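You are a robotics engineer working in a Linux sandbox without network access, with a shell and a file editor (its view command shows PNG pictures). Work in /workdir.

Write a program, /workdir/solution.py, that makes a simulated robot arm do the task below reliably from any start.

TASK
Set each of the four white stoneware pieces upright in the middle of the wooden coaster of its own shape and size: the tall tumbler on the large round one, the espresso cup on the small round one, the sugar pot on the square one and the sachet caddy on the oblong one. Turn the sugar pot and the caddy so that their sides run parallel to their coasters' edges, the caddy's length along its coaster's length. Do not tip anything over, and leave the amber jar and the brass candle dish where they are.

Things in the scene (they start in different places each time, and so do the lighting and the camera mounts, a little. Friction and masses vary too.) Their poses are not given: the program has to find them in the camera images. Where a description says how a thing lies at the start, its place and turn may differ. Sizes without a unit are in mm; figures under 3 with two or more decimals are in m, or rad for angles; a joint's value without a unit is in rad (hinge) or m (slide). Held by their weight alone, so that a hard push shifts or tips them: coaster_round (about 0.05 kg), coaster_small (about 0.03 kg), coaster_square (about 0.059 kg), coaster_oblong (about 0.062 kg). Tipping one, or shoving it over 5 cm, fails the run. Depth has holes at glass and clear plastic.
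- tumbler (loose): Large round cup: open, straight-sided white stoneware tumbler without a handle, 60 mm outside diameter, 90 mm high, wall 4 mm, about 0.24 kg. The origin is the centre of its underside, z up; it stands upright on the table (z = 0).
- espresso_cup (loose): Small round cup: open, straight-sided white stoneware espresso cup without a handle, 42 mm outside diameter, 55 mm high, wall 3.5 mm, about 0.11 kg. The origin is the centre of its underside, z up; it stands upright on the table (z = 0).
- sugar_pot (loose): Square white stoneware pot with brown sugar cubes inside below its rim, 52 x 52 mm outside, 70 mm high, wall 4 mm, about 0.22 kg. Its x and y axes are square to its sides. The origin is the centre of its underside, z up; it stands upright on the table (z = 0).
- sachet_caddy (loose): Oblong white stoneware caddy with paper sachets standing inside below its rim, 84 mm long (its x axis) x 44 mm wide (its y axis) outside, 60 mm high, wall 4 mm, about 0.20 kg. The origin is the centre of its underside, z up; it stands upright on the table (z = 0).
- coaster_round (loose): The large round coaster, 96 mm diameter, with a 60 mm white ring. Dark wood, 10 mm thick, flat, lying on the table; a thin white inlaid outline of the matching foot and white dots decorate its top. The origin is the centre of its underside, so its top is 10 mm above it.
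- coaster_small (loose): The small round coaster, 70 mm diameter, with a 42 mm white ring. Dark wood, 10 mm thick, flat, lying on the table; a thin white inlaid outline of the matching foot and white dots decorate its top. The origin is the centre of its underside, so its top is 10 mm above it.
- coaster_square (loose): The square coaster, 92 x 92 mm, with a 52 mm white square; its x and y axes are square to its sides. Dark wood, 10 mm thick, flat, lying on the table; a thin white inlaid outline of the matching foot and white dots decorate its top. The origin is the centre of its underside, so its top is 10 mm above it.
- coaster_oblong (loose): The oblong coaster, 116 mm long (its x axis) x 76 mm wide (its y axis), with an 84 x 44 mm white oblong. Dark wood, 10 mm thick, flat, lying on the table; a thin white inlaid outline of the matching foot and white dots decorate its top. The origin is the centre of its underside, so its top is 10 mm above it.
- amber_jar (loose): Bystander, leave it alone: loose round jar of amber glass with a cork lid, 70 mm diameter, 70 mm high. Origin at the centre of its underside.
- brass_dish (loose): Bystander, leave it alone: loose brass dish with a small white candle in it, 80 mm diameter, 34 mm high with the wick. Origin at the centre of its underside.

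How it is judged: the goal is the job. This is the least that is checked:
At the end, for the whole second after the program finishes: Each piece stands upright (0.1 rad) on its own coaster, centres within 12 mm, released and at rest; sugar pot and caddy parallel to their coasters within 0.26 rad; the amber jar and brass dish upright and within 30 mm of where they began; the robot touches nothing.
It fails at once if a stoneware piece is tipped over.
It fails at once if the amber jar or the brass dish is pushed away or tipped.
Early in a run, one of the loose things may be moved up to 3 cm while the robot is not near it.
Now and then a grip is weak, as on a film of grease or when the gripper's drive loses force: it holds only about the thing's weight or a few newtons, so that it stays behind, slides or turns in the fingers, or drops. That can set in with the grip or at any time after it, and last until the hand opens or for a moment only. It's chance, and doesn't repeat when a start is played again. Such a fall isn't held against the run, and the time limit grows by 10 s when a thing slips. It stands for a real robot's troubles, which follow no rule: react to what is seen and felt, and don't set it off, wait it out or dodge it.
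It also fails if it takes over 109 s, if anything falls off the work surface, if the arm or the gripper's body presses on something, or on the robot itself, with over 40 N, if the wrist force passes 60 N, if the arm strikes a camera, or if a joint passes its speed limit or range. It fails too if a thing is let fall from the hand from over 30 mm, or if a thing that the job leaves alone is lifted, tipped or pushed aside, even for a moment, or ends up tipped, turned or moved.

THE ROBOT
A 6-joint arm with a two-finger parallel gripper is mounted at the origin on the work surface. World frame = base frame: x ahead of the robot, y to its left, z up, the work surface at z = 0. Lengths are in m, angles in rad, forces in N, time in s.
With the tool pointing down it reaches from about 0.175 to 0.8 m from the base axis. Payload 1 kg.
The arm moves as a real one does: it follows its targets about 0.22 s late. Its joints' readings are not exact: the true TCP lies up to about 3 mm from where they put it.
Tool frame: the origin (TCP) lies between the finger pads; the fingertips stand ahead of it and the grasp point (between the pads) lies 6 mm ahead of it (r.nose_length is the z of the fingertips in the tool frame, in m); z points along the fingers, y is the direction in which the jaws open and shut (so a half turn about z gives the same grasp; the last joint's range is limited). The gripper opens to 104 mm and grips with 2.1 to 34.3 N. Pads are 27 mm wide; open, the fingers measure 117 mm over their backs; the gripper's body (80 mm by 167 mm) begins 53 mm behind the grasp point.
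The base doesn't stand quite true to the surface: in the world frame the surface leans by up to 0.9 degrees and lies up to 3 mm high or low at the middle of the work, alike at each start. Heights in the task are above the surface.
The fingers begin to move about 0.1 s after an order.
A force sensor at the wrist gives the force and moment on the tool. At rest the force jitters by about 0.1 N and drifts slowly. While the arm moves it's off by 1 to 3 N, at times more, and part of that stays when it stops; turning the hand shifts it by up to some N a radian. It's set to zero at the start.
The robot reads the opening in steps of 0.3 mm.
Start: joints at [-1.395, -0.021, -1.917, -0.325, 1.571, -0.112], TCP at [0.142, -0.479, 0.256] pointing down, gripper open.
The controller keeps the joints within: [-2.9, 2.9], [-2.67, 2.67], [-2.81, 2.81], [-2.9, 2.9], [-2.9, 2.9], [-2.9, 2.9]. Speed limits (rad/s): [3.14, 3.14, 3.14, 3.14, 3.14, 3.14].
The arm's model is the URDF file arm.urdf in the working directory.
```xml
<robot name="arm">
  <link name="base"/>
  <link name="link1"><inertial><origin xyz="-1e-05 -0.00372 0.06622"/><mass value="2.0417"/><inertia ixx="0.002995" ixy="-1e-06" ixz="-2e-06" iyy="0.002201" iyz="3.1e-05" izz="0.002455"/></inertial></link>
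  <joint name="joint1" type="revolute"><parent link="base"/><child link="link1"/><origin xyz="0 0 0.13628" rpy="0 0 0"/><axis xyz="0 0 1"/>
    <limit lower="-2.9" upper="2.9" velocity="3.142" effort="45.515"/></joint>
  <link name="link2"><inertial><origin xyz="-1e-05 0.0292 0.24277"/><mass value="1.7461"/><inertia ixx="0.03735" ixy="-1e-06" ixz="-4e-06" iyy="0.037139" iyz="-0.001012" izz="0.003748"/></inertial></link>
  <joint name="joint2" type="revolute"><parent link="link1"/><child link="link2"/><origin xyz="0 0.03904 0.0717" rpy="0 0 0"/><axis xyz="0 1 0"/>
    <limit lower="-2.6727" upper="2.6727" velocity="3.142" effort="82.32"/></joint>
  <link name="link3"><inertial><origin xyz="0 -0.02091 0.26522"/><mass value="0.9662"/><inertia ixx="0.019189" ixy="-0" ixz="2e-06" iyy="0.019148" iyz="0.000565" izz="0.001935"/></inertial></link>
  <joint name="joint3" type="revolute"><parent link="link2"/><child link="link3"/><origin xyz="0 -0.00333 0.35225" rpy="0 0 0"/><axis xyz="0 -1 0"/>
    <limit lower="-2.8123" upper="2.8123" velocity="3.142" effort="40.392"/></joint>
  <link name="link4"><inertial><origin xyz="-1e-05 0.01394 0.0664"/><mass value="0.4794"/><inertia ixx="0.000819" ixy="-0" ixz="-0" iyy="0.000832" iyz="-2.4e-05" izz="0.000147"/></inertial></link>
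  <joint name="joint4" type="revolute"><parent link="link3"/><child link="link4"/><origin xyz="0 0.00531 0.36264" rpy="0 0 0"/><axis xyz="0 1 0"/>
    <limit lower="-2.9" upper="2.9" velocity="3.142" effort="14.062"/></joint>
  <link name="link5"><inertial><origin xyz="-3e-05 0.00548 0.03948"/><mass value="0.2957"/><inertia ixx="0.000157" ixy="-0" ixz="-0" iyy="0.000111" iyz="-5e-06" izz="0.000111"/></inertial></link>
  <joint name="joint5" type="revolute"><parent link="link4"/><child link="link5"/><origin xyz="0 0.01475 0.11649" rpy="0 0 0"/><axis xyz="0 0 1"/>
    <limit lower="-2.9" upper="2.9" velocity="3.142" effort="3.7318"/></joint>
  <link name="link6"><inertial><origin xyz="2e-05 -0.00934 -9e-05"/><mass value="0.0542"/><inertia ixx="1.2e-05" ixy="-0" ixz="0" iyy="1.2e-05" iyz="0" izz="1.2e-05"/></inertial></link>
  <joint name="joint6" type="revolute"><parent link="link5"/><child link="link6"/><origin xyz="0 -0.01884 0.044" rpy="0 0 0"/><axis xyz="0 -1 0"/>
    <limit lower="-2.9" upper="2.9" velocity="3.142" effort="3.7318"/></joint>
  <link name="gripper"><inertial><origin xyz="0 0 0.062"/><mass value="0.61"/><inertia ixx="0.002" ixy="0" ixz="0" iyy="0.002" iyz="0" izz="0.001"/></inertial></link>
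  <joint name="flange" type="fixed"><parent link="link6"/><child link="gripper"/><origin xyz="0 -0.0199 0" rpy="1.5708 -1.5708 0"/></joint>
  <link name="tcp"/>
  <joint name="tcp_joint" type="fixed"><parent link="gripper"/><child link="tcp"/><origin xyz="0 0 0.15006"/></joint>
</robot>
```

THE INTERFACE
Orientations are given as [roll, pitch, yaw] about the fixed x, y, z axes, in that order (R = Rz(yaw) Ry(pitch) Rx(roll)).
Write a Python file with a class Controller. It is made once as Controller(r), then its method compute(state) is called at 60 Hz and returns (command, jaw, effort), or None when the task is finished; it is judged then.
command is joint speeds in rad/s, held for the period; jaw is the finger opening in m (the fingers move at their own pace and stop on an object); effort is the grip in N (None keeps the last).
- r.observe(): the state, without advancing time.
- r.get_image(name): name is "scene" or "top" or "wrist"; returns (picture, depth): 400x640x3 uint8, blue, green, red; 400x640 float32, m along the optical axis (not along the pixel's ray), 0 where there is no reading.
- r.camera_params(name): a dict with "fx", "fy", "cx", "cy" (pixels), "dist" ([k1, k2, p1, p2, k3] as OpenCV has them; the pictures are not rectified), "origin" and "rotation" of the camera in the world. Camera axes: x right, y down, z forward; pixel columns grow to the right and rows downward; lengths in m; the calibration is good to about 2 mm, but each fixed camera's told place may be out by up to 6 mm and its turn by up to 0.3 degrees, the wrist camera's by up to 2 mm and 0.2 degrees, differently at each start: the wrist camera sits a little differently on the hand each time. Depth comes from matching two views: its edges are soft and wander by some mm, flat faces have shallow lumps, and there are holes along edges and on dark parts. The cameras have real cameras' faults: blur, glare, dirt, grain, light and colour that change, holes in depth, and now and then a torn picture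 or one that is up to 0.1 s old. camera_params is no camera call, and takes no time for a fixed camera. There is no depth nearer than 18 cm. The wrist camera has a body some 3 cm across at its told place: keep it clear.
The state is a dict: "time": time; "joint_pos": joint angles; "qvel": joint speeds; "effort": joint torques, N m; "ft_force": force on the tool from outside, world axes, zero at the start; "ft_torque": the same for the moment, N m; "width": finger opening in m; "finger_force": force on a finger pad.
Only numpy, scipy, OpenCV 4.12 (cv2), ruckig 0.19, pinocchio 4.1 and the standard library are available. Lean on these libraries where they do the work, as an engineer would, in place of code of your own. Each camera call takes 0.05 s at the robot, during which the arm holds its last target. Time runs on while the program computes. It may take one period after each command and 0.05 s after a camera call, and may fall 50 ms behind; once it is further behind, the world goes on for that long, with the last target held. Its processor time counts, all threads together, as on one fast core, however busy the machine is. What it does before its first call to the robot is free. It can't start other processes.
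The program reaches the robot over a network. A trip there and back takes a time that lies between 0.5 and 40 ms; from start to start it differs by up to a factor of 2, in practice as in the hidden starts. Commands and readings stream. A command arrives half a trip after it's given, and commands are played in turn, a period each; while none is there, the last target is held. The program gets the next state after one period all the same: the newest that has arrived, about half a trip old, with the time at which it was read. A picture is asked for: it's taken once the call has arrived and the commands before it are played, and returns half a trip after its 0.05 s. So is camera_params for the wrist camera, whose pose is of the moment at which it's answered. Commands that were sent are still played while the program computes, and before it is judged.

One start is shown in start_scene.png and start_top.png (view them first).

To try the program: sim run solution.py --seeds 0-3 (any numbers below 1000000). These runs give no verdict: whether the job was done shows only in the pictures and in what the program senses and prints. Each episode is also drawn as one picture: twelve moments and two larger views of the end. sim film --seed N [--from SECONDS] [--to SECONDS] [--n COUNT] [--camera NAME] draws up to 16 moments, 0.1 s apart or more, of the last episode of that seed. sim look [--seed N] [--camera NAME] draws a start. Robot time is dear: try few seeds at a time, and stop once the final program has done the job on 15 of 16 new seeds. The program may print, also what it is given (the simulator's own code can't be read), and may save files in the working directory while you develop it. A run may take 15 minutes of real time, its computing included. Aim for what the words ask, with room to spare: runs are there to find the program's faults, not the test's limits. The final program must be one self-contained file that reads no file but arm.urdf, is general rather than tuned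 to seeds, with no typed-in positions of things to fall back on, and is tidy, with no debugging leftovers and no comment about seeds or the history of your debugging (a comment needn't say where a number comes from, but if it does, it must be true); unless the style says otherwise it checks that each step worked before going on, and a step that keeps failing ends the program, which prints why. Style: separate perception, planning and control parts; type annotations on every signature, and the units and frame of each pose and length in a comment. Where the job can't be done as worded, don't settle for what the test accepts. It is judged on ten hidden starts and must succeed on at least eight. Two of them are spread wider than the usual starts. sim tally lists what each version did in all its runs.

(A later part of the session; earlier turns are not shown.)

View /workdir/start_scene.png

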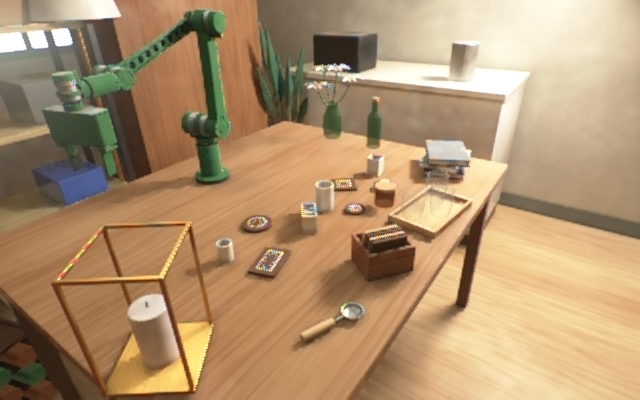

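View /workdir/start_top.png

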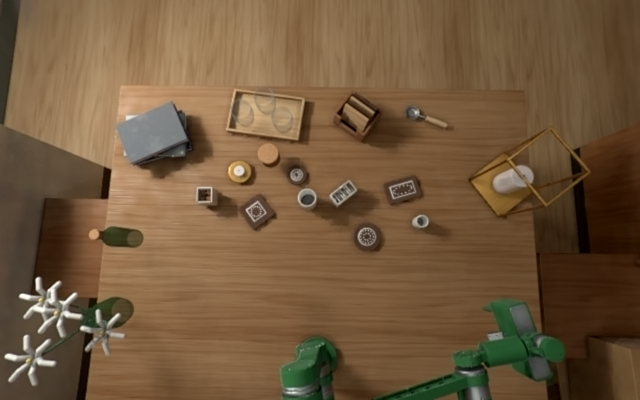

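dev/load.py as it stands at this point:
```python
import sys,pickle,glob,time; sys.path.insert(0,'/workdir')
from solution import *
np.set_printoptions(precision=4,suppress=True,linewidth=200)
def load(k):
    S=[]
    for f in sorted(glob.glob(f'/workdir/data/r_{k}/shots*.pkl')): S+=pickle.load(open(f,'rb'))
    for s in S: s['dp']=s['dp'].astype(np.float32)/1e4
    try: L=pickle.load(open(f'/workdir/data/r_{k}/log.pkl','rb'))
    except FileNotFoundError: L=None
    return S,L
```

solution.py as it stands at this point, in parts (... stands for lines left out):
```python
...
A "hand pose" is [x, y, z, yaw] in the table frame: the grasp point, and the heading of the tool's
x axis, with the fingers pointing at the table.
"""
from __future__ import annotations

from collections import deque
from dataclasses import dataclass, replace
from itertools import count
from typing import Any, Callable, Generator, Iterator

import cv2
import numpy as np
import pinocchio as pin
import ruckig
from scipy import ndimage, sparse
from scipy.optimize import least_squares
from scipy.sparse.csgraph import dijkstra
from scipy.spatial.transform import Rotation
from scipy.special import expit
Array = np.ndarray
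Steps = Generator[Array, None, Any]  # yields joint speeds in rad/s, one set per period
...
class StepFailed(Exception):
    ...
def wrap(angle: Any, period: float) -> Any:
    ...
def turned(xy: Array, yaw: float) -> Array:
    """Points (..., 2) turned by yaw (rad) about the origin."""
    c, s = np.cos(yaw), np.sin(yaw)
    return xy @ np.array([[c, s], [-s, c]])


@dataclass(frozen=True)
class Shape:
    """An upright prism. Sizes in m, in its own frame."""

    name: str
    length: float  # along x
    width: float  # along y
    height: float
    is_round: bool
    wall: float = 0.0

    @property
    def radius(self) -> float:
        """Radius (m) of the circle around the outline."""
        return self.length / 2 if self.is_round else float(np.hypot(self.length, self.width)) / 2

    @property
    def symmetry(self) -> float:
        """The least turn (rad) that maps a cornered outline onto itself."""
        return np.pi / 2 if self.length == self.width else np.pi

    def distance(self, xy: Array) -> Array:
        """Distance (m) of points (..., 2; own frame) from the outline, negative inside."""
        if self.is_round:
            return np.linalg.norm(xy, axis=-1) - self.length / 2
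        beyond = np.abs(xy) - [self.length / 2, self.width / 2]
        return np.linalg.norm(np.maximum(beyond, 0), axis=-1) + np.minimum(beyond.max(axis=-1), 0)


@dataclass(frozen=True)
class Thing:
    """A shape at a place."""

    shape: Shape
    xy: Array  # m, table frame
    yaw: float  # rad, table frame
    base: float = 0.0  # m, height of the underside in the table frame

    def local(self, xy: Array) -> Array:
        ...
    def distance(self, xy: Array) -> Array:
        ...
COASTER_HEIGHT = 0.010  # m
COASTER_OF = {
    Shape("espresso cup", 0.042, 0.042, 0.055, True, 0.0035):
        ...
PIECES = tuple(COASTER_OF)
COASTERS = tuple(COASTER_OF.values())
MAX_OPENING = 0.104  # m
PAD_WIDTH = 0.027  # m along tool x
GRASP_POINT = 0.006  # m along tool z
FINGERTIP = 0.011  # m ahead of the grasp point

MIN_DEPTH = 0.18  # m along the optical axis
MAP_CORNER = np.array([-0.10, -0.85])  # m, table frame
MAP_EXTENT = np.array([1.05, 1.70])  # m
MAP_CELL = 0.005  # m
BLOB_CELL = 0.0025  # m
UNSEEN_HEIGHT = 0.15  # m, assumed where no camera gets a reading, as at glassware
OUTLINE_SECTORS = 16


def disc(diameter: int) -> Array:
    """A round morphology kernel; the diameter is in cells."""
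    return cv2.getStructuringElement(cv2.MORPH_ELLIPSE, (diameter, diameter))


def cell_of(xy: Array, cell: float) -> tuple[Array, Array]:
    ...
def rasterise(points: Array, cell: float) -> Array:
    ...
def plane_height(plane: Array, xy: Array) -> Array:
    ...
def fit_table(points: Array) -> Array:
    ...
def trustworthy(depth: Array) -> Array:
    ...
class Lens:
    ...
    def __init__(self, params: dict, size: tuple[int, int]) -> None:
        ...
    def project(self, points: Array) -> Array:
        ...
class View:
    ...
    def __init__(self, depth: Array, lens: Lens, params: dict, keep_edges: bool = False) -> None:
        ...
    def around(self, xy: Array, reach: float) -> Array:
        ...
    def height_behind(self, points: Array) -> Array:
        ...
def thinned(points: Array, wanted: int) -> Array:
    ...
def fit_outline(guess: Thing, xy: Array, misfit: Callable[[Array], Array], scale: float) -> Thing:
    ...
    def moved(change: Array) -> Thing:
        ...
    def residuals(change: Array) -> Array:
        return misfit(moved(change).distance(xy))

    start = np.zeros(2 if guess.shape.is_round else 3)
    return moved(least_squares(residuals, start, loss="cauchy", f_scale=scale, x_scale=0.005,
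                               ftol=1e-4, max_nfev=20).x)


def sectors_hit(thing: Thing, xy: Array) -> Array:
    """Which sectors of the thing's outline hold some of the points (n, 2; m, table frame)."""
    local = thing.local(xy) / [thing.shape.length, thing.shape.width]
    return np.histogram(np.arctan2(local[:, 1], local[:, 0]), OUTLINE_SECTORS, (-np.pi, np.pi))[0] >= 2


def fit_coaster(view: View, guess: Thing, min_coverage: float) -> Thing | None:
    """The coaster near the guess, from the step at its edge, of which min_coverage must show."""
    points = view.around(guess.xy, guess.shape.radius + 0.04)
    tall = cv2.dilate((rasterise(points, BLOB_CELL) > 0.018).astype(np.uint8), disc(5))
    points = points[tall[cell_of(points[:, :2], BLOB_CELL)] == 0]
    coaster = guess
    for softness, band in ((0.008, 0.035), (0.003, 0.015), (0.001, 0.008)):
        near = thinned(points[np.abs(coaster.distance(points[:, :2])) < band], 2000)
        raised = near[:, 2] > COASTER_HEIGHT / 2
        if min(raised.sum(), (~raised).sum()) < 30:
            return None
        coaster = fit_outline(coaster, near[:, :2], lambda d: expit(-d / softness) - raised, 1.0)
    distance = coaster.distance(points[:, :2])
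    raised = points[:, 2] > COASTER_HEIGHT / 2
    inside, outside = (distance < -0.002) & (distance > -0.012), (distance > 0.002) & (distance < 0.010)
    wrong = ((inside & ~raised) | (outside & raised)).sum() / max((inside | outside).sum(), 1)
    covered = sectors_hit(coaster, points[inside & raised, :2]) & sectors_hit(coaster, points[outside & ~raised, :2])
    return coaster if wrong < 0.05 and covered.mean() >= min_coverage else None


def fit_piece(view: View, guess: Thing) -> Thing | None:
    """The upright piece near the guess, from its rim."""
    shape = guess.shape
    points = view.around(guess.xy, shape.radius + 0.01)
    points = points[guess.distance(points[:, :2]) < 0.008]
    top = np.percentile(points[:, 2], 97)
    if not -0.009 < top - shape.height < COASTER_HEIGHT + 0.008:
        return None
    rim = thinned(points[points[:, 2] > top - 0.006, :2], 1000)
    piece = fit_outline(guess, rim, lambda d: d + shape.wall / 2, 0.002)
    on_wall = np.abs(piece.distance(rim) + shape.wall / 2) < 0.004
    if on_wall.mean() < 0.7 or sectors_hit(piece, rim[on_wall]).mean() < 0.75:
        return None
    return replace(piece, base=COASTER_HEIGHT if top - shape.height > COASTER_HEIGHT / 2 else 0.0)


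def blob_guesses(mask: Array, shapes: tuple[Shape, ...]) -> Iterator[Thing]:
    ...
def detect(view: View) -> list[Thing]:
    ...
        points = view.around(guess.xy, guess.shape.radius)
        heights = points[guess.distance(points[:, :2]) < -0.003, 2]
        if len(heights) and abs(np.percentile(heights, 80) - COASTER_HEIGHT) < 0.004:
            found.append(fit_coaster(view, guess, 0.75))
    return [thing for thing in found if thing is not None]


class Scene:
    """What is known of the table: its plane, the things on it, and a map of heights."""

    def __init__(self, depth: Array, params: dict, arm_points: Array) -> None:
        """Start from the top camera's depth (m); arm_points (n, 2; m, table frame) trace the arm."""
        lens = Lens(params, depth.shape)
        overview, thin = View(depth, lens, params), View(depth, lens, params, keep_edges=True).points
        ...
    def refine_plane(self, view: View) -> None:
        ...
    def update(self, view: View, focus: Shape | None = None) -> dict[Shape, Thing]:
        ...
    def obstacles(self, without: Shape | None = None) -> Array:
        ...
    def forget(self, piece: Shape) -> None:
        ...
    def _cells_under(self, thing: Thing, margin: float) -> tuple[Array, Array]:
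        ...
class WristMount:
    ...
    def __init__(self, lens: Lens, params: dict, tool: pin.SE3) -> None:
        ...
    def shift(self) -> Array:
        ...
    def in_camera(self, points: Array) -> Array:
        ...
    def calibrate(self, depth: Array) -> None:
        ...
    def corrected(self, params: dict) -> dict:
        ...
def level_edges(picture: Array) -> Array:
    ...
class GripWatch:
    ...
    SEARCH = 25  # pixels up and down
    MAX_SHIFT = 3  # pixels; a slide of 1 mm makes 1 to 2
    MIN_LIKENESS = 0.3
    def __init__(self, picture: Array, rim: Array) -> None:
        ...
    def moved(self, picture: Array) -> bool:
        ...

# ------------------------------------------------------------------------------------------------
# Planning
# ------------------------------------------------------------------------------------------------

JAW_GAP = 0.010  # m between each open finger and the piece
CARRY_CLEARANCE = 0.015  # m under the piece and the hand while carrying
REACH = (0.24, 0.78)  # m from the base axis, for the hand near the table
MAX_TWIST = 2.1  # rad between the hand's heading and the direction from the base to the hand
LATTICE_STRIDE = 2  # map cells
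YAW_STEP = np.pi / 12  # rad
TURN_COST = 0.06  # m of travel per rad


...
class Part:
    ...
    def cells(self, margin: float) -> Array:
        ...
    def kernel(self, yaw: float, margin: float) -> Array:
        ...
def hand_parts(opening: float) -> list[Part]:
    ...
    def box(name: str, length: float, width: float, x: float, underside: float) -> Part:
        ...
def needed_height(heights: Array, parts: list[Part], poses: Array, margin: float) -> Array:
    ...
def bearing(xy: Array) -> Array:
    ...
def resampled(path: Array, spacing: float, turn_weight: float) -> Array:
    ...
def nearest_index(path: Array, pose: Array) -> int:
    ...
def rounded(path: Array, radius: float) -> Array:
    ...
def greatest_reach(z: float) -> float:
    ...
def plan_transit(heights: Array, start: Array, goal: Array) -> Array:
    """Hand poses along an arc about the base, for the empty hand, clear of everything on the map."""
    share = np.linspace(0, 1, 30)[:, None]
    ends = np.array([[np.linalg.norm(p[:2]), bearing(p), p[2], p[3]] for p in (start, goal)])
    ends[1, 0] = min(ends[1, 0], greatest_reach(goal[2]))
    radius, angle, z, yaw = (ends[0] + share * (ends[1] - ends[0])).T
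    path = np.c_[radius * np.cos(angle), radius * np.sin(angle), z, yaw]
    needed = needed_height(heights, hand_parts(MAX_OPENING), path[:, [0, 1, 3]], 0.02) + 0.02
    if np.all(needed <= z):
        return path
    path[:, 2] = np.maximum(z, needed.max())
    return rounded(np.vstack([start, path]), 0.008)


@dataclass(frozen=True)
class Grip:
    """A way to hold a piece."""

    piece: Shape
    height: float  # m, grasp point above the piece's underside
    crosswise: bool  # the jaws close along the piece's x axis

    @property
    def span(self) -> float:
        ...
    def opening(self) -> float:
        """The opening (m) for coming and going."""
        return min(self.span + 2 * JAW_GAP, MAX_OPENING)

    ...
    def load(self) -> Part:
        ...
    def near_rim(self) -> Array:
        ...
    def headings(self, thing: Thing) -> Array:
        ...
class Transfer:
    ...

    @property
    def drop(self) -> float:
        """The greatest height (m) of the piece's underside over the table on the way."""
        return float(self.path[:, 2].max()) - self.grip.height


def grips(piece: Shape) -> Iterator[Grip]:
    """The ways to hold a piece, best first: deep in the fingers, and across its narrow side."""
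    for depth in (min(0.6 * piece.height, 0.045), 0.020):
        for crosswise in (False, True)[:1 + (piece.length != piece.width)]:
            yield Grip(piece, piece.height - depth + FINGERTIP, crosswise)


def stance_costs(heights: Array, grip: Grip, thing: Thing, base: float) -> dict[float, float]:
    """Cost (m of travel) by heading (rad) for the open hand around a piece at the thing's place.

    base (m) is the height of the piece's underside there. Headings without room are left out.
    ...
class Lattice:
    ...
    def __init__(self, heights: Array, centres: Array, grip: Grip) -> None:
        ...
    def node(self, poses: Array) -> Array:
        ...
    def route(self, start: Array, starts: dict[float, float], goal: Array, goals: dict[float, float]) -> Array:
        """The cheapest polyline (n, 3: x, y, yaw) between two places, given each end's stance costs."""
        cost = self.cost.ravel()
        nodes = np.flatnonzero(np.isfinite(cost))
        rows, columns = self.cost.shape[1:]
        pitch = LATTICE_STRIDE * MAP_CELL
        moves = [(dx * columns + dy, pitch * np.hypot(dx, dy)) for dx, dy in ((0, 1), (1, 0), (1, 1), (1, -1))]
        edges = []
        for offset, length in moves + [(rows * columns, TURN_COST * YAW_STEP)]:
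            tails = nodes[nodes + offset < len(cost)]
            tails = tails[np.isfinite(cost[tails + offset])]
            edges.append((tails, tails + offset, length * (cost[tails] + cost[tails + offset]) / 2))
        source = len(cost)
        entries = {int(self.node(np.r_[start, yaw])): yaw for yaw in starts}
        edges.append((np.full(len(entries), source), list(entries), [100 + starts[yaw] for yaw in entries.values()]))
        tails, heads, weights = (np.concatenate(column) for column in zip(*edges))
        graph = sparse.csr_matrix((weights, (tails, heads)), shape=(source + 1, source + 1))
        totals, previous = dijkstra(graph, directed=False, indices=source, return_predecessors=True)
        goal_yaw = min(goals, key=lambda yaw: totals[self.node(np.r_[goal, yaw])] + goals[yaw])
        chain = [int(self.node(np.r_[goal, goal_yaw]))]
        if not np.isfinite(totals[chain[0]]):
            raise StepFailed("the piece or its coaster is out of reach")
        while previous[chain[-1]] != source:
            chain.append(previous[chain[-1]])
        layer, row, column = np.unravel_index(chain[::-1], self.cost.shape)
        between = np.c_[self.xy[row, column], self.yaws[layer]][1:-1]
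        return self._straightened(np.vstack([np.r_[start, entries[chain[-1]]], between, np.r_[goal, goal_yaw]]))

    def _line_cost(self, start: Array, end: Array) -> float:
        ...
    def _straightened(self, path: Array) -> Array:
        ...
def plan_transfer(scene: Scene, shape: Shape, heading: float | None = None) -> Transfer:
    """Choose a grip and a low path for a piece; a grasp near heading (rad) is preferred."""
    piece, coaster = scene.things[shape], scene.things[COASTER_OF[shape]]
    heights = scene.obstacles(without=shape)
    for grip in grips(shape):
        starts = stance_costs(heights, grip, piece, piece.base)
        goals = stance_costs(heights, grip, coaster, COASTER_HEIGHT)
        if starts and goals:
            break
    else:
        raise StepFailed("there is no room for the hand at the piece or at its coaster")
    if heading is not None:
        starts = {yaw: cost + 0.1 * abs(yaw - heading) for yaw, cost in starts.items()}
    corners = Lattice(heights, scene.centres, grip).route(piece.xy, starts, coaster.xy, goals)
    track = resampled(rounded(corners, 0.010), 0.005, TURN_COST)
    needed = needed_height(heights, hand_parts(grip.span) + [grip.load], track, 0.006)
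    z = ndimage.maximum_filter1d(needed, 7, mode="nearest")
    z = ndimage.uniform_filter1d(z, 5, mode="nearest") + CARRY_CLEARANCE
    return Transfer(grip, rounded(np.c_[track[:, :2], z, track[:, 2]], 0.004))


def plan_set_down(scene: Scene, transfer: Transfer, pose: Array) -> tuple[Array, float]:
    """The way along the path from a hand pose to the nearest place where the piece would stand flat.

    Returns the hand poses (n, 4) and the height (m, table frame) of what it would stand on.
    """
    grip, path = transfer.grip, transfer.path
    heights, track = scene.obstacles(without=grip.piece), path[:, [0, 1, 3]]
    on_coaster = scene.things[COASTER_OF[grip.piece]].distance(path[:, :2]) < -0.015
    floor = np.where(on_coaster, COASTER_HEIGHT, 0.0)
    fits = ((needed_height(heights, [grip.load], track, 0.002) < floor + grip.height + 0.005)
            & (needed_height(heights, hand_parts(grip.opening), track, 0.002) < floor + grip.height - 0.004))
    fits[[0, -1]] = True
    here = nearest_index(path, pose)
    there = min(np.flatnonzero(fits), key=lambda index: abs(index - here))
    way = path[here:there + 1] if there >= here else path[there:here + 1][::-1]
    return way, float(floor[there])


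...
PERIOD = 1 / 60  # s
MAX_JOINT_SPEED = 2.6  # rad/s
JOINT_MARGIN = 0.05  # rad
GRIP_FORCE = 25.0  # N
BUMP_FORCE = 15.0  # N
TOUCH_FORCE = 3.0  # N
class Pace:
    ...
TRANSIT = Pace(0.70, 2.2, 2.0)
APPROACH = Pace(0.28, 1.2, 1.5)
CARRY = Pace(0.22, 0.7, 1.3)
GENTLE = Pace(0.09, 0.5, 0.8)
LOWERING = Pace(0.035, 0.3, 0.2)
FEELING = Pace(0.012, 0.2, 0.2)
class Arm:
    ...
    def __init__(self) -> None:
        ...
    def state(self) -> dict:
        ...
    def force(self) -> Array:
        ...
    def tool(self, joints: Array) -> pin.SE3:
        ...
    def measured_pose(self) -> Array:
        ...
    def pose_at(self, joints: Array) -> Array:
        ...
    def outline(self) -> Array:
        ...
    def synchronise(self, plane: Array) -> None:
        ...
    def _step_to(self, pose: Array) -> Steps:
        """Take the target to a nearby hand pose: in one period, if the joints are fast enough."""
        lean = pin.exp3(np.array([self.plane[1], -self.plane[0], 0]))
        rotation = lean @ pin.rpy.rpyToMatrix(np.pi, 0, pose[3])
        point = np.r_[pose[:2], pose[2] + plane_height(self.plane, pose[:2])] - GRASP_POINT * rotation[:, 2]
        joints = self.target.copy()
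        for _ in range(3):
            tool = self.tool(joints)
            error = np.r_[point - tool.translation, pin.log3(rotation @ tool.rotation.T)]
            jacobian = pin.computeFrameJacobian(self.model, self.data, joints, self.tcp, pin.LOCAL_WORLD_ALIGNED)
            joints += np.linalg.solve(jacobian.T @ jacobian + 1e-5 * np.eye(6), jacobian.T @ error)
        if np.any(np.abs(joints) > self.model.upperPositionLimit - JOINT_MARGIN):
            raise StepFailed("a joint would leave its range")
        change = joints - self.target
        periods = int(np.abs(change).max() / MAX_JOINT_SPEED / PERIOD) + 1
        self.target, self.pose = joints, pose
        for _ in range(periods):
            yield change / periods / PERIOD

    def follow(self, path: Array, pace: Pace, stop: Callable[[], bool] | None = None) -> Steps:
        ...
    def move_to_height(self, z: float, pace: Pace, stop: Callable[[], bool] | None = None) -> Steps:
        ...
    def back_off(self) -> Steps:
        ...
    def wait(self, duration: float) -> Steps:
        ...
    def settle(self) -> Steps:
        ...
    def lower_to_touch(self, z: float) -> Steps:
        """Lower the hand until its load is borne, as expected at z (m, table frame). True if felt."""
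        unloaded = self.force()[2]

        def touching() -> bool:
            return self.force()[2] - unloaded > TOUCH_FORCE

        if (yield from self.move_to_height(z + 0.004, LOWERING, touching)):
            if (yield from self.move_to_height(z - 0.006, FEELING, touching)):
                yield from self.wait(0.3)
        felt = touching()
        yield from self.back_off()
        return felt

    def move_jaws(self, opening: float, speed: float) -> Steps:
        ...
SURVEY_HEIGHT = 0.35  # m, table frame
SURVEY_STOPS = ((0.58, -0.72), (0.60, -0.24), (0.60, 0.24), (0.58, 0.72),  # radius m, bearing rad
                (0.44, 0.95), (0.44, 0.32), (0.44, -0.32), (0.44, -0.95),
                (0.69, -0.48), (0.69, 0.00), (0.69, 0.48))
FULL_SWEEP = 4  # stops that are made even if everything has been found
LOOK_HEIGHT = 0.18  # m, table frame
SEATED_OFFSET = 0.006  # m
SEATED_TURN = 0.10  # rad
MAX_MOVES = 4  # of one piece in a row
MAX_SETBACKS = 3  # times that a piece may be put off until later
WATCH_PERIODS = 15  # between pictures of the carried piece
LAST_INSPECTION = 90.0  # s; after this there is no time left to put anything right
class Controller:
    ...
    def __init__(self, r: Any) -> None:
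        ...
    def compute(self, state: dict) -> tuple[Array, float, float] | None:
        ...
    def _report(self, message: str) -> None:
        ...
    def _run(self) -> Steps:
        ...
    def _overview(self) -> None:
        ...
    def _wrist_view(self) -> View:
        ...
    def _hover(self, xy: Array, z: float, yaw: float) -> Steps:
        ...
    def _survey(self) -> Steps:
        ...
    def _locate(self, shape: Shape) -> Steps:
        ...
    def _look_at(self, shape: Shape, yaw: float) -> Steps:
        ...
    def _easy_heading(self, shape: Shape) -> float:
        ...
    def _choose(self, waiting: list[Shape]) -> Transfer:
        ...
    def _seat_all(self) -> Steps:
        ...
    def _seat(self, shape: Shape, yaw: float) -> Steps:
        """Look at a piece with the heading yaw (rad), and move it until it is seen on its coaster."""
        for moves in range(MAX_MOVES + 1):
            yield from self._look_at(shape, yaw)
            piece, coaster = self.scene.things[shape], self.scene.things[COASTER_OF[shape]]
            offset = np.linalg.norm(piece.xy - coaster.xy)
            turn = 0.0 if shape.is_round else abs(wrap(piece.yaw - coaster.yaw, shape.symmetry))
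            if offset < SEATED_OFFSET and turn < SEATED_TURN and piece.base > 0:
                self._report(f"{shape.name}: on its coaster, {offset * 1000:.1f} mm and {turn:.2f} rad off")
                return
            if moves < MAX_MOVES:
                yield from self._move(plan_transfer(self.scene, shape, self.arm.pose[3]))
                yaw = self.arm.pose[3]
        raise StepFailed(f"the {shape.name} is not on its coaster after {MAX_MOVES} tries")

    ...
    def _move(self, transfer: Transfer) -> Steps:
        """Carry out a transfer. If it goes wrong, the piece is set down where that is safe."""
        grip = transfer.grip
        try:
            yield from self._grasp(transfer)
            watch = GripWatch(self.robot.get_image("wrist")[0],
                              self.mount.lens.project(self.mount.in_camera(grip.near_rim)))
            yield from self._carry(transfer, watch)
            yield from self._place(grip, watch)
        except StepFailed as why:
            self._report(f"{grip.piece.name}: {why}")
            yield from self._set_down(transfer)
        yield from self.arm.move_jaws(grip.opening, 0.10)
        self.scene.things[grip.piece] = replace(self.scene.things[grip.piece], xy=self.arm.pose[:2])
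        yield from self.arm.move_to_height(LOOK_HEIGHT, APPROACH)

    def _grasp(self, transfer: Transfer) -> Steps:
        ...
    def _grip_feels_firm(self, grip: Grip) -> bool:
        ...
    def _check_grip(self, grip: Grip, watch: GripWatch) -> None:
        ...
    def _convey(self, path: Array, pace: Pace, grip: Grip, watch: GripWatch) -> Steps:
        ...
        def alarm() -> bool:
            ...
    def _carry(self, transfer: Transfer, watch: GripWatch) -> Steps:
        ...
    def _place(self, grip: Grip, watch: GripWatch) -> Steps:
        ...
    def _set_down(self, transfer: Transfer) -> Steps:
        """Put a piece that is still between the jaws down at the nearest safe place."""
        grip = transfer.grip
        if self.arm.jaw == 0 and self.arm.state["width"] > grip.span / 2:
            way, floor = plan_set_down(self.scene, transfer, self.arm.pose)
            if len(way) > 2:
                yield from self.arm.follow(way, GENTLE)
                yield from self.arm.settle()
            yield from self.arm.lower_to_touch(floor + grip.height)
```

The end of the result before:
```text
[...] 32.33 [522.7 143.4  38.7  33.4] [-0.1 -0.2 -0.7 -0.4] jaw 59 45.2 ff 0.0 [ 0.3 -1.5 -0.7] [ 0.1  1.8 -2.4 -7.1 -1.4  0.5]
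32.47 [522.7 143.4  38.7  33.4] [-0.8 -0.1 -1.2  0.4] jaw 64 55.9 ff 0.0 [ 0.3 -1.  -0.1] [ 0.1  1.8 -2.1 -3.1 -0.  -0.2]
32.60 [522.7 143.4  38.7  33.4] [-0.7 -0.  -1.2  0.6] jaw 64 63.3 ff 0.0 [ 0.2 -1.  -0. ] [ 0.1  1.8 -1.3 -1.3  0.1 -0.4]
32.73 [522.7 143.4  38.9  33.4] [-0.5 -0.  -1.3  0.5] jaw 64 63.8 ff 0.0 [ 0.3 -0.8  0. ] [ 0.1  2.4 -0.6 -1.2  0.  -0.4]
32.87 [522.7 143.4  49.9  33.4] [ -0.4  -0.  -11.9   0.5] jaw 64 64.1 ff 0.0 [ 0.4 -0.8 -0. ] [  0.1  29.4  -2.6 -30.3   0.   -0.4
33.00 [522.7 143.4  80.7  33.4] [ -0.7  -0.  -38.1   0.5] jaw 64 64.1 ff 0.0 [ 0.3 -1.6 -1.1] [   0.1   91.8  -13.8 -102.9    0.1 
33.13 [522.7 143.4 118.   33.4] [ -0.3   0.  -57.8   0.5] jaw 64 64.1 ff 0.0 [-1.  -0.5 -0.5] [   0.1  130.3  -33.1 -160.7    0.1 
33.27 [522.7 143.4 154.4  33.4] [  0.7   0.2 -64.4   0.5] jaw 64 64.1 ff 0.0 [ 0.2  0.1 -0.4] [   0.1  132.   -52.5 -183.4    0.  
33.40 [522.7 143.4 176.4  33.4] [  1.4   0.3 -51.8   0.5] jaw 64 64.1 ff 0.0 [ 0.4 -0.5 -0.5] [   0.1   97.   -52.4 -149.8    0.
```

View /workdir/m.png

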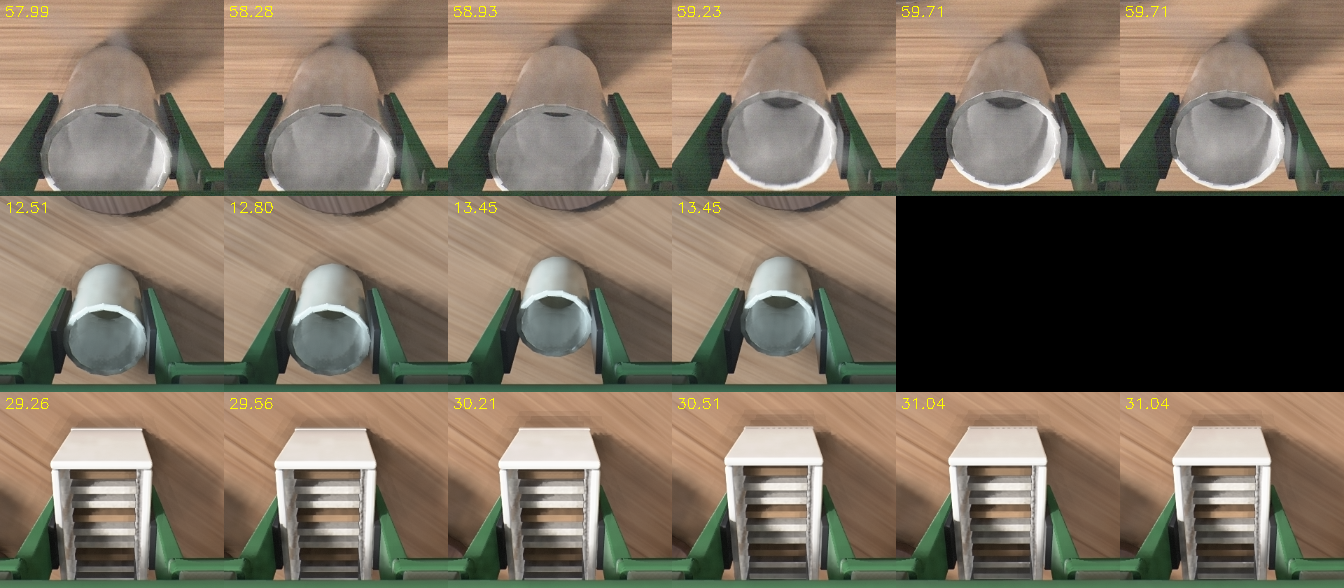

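```bash
cd /workdir; export OMP_NUM_THREADS=1; python3 - <<'EOF'
s=open('solution.py').read()
def rep(a,b):
    global s
    assert s.count(a)>=1,a
    s=s.replace(a,b)
rep('''    base: float = 0.0  # m, height of the underside in the table frame
''','''    base: float = 0.0  # m, height of the underside in the table frame
    lean: float = 0.0  # rad from upright; xy is then the place of the part that is gripped
''')
a=s.index("def sectors_hit"); b=s.index("def fit_coaster")
s=s[:a]+'''def sector_of(thing: Thing, xy: Array) -> Array:
    """In which sector of the thing's outline each of the points (n, 2; m, table frame) lies."""
    local = thing.local(xy) / [thing.shape.length, thing.shape.width]
    return np.floor(np.arctan2(local[:, 1], local[:, 0]) / (2 * np.pi) * OUTLINE_SECTORS).astype(int) % OUTLINE_SECTORS


def sectors_hit(thing: Thing, xy: Array) -> Array:
    """Which sectors of the thing's outline hold some of the points (n, 2; m, table frame)."""
    return np.bincount(sector_of(thing, xy), minlength=OUTLINE_SECTORS) >= 2


'''+s[b:]
a=s.index("def fit_piece"); b=s.index("class Scene:")
s=s[:a]+'''def fit_piece(view: View, guess: Thing) -> tuple[float, Thing] | None:
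    """The standing piece near the guess, from its rim, and how badly (m) that fits its shape."""
    shape = guess.shape
    points = view.around(guess.xy, shape.radius + 0.015)
    points = points[(guess.distance(points[:, :2]) < 0.012) & (points[:, 2] > 0.6 * shape.height)]
    sectors = sector_of(guess, points[:, :2])
    if len(np.unique(sectors)) < 0.75 * OUTLINE_SECTORS:
        return None
    peaks = points[np.ravel(ndimage.maximum_position(points[:, 2], sectors, np.unique(sectors)))]
    plane = least_squares(lambda p: plane_height(p, peaks[:, :2]) - peaks[:, 2], [0, 0, np.median(peaks[:, 2])],
                          loss="cauchy", f_scale=0.002).x
    rim = thinned(points[points[:, 2] > plane_height(plane, points[:, :2]) - 0.006, :2], 1000)
    piece = fit_outline(guess, rim, lambda d: d + shape.wall / 2, 0.002)
    misfit = np.abs(piece.distance(rim) + shape.wall / 2)
    raised = float(plane_height(plane, piece.xy)) - shape.height
    if (np.mean(misfit < 0.004) < 0.7 or sectors_hit(piece, rim[misfit < 0.004]).mean() < 0.75
            or not -0.007 < raised < COASTER_HEIGHT + 0.007):
        return None
    lean = float(np.arctan(np.linalg.norm(plane[:2])))
    if lean > UPRIGHT:
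        piece = replace(piece, xy=piece.xy + plane[:2] * 0.3 * shape.height, base=max(raised, 0.0), lean=lean)
    elif raised > COASTER_HEIGHT * 0.6:
        piece = replace(piece, base=COASTER_HEIGHT)
    return float(misfit.mean()), piece


def blob_guesses(mask: Array, shapes: tuple[Shape, ...], slack: float) -> Iterator[list[Thing]]:
    """For each blob in a BLOB_CELL map, the shapes of its size within slack (m), placed on it."""
    for contour in cv2.findContours(mask, cv2.RETR_EXTERNAL, cv2.CHAIN_APPROX_SIMPLE)[0]:
        xy = MAP_CORNER + (contour[:, 0, ::-1] + 0.5) * BLOB_CELL
        centre, (length, width), degrees = cv2.minAreaRect(xy.astype(np.float32))
        if length < width:
            length, width, degrees = width, length, degrees + 90
        yield [Thing(shape, np.array(centre), np.radians(degrees)) for shape in shapes
               if max(abs(length - shape.length), abs(width - shape.width)) < slack]


def detect(view: View) -> list[Thing]:
    """The pieces and coasters that are in full view."""
    top = rasterise(view.points, BLOB_CELL)
    tall = cv2.morphologyEx((top > 0.040).astype(np.uint8), cv2.MORPH_CLOSE, disc(3))
    raised = cv2.morphologyEx((top > COASTER_HEIGHT / 2).astype(np.uint8), cv2.MORPH_CLOSE, disc(3))
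    raised = cv2.morphologyEx(raised, cv2.MORPH_OPEN, disc(3))
    found = []
    for guesses in blob_guesses(tall, PIECES, 0.020):
        if fits := [fit for guess in guesses if (fit := fit_piece(view, guess))]:
            found.append(min(fits, key=lambda fit: fit[0])[1])
    for guess in chain.from_iterable(blob_guesses(raised, COASTERS, 0.012)):
        points = view.around(guess.xy, guess.shape.radius)
        heights = points[guess.distance(points[:, :2]) < -0.003, 2]
        if len(heights) and abs(np.percentile(heights, 80) - COASTER_HEIGHT) < 0.004:
            if coaster := fit_coaster(view, guess, 0.75):
                found.append(coaster)
    return found


'''+s[b:]
rep("import count","import chain, count")
rep("chain = [int(","visited = [int("); rep("totals[chain[0]]","totals[visited[0]]"); rep("chain[-1]","visited[-1]"); rep("chain.append","visited.append"); rep("chain[::-1]","visited[::-1]")
rep("OUTLINE_SECTORS = 16\n","OUTLINE_SECTORS = 16\nUPRIGHT = 0.08  # rad; a piece that leans less is taken to stand flat\n")
rep('''    crosswise: bool  # the jaws close along the piece's x axis
''','''    crosswise: bool  # the jaws close along the piece's x axis
    gap: float  # m between each open finger and the piece
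''')
rep("self.span + 2 * JAW_GAP","self.span + 2 * self.gap")
rep('''def grips(piece: Shape) -> Iterator[Grip]:
    """The ways to hold a piece, best first: deep in the fingers, and across its narrow side."""
    for depth in (min(0.6 * piece.height, 0.045), 0.020):
        for crosswise in (False, True)[:1 + (piece.length != piece.width)]:
            yield Grip(piece, piece.height - depth + FINGERTIP, crosswise)
''','''def grips(piece: Thing) -> Iterator[Grip]:
    """The ways to hold a piece, best first: deep in the fingers, and across its narrow side."""
    shape = piece.shape
    for gap in (JAW_GAP, JAW_GAP / 2):
        for depth in (min(0.6 * shape.height, 0.045), 0.020):
            for crosswise in (False,) if shape.length == shape.width else (False, True):
                yield Grip(shape, shape.height - depth + FINGERTIP, crosswise, gap + depth * np.sin(piece.lean) / 2)
''')
rep("for grip in grips(shape):","for grip in grips(piece):")
rep("and piece.base > 0:","and piece.base > 0 and piece.lean < UPRIGHT:")
rep('''replace(self.scene.things[grip.piece], xy=self.arm.pose[:2])''','''replace(self.scene.things[grip.piece], xy=self.arm.pose[:2])''')
# set down
rep('''    on_coaster = scene.things[COASTER_OF[grip.piece]].distance(path[:, :2]) < -0.015
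    floor = np.where(on_coaster, COASTER_HEIGHT, 0.0)
''','''    from_edge = scene.things[COASTER_OF[grip.piece]].distance(path[:, :2])
    floor = np.where(from_edge < -0.012, COASTER_HEIGHT, 0.0)
''')
rep('''    there = min(np.flatnonzero(fits)''','''    if from_edge[here] > 0:  # a piece that has sunk must not be pushed against its coaster's edge
        fits[1:] &= floor[1:] == 0
    there = min(np.flatnonzero(fits)''')
rep("self.move_to_height(z + 0.004, LOWERING, touching)","self.move_to_height(min(z + 0.004, self.pose[2]), LOWERING, touching)")
rep('''        if self.arm.jaw == 0 and self.arm.state["width"] > grip.span / 2:
''','''        lifted = self.arm.pose[2] > self.scene.things[grip.piece].base + grip.height + 0.002
        if lifted and self.arm.jaw == 0 and self.arm.state["width"] > grip.span / 2:
''')
rep('''        if np.any(np.abs(joints) > self.model.upperPositionLimit - JOINT_MARGIN):
            raise StepFailed("a joint would leave its range")''','''        if np.linalg.norm(error) > 0.003 or np.any(np.abs(joints) > self.model.upperPositionLimit - JOINT_MARGIN):
            raise StepFailed("the hand cannot reach a pose on its way")''')
rep("REACH = (0.24, 0.78)","REACH = (0.24, 0.79)")
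open('solution.py','w').write(s)
EOF
sed -i 's/grips(sh)/grips(Thing(sh,np.zeros(2),0))/' dev/t5.py
cat > dev/t7.py <<'EOF'
from load import *
import solution as so
fp=so.fit_piece; calls=[]
def spy(v,g):
    o=fp(v,g)
    if o: calls.append(o)
    return o
so.fit_piece=spy
for k in sys.argv[1:]:
    S,L=load(k); W=[s for s in S if s['name']=='wrist' and s['cam'] and s['pose'][2]>.15]; lens=Lens(W[0]['cam'],(400,640)); last={}; M=[];T=[];n=0
    for s in W:
        calls.clear(); t0=time.process_time(); v=View(s['dp'],lens,s['cam']); F=detect(v); T.append(time.process_time()-t0)
        for m,t in calls:
            if not any(t is f for f in F): print('   rival',t.shape.name,'%.1f'%(m*1000),[('%.1f'%(m2*1000),t2.shape.name) for m2,t2 in calls if t2 is not t and np.linalg.norm(t2.xy-t.xy)<.02])
            else: M.append(m*1000)
        for t in F:
            n+=1
            if t.lean: print('   lean',t.shape.name,round(s['t'],1),round(t.lean,2),'z',s['pose'][2].round(2),'dist',np.linalg.norm(t.xy-s['pose'][:2]).round(2))
            if t.shape in last:
                d=np.linalg.norm(t.xy-last[t.shape][1].xy)
                if d>0.007 and not (t.base>0 and last[t.shape][1].base==0): print('   moved',t.shape.name,'%.0f mm between %.1f and %.1f'%(d*1000,last[t.shape][0],s['t']),t.base)
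            last[t.shape]=(s['t'],t)
    print(k,n,'misfit',np.percentile(M,[5,50,100]).round(1),'cpu',np.mean(T).round(2))
EOF
ls data | grep r_ | sed 's/r_//' | grep -v '^a$' | xargs -P4 -n3 python3 dev/t7.py
```

```text
   moved oblong coaster 23 mm between 1.9 and 3.5 0.0
   lean sachet caddy 5.1 0.14 z 0.35 dist 0.5
28899_346 86 misfit [0.9 1.  1.5] cpu 0.17
   moved large round coaster 22 mm between 3.4 and 5.0 0.0
   moved tumbler 12 mm between 55.6 and 63.6 0.0
28900_9753 70 misfit [0.9 1.  1.4] cpu 0.19
28904_2363 85 misfit [0.9 1.  1.5] cpu 0.18
   lean sugar pot 36.9 0.79 z 0.18 dist 0.2
   moved sugar pot 296 mm between 6.5 and 36.9 0.0
   lean espresso cup 40.8 0.74 z 0.18 dist 0.26
   moved espresso cup 15 mm between 39.2 and 40.8 0.0
   moved sugar pot 296 mm between 36.9 and 40.8 0.0
   lean espresso cup 41.2 0.77 z 0.18 dist 0.26
7687_2161 83 misfit [0.9 1.  2.2] cpu 0.19
   moved tumbler 22 mm between 3.3 and 4.9 0.0
7688_6260 67 misfit [0.8 1.  1.2] cpu 0.18
   moved large round coaster 18 mm between 3.3 and 4.9 0.0
   lean espresso cup 11.2 0.65 z 0.18 dist 0.2
   moved espresso cup 207 mm between 11.2 and 11.2 0.0
   lean sugar pot 69.6 0.48 z 0.18 dist 0.2
   moved sugar pot 12 mm between 64.7 and 69.6 0.0
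7690_3529 68 misfit [0.9 1.  2.9] cpu 0.14
16678_2191 71 misfit [0.9 0.9 1.3] cpu 0.2
   lean espresso cup 4.7 0.16 z 0.35 dist 0.52
19440_8635 76 misfit [0.9 1.  1.4] cpu 0.16
   lean sachet caddy 3.4 0.1 z 0.35 dist 0.35
   lean sugar pot 10.1 0.79 z 0.18 dist 0.21
   moved sugar pot 619 mm between 8.4 and 10.1 0.0
   lean sugar pot 10.4 0.86 z 0.18 dist 0.21
   lean sugar pot 16.6 0.73 z 0.18 dist 0.21
   moved sugar pot 621 mm between 16.6 and 28.3 0.0
   lean sugar pot 28.4 0.1 z 0.18 dist 0.12
28894_2916 89 misfit [0.9 1.  2.3] cpu 0.21
```

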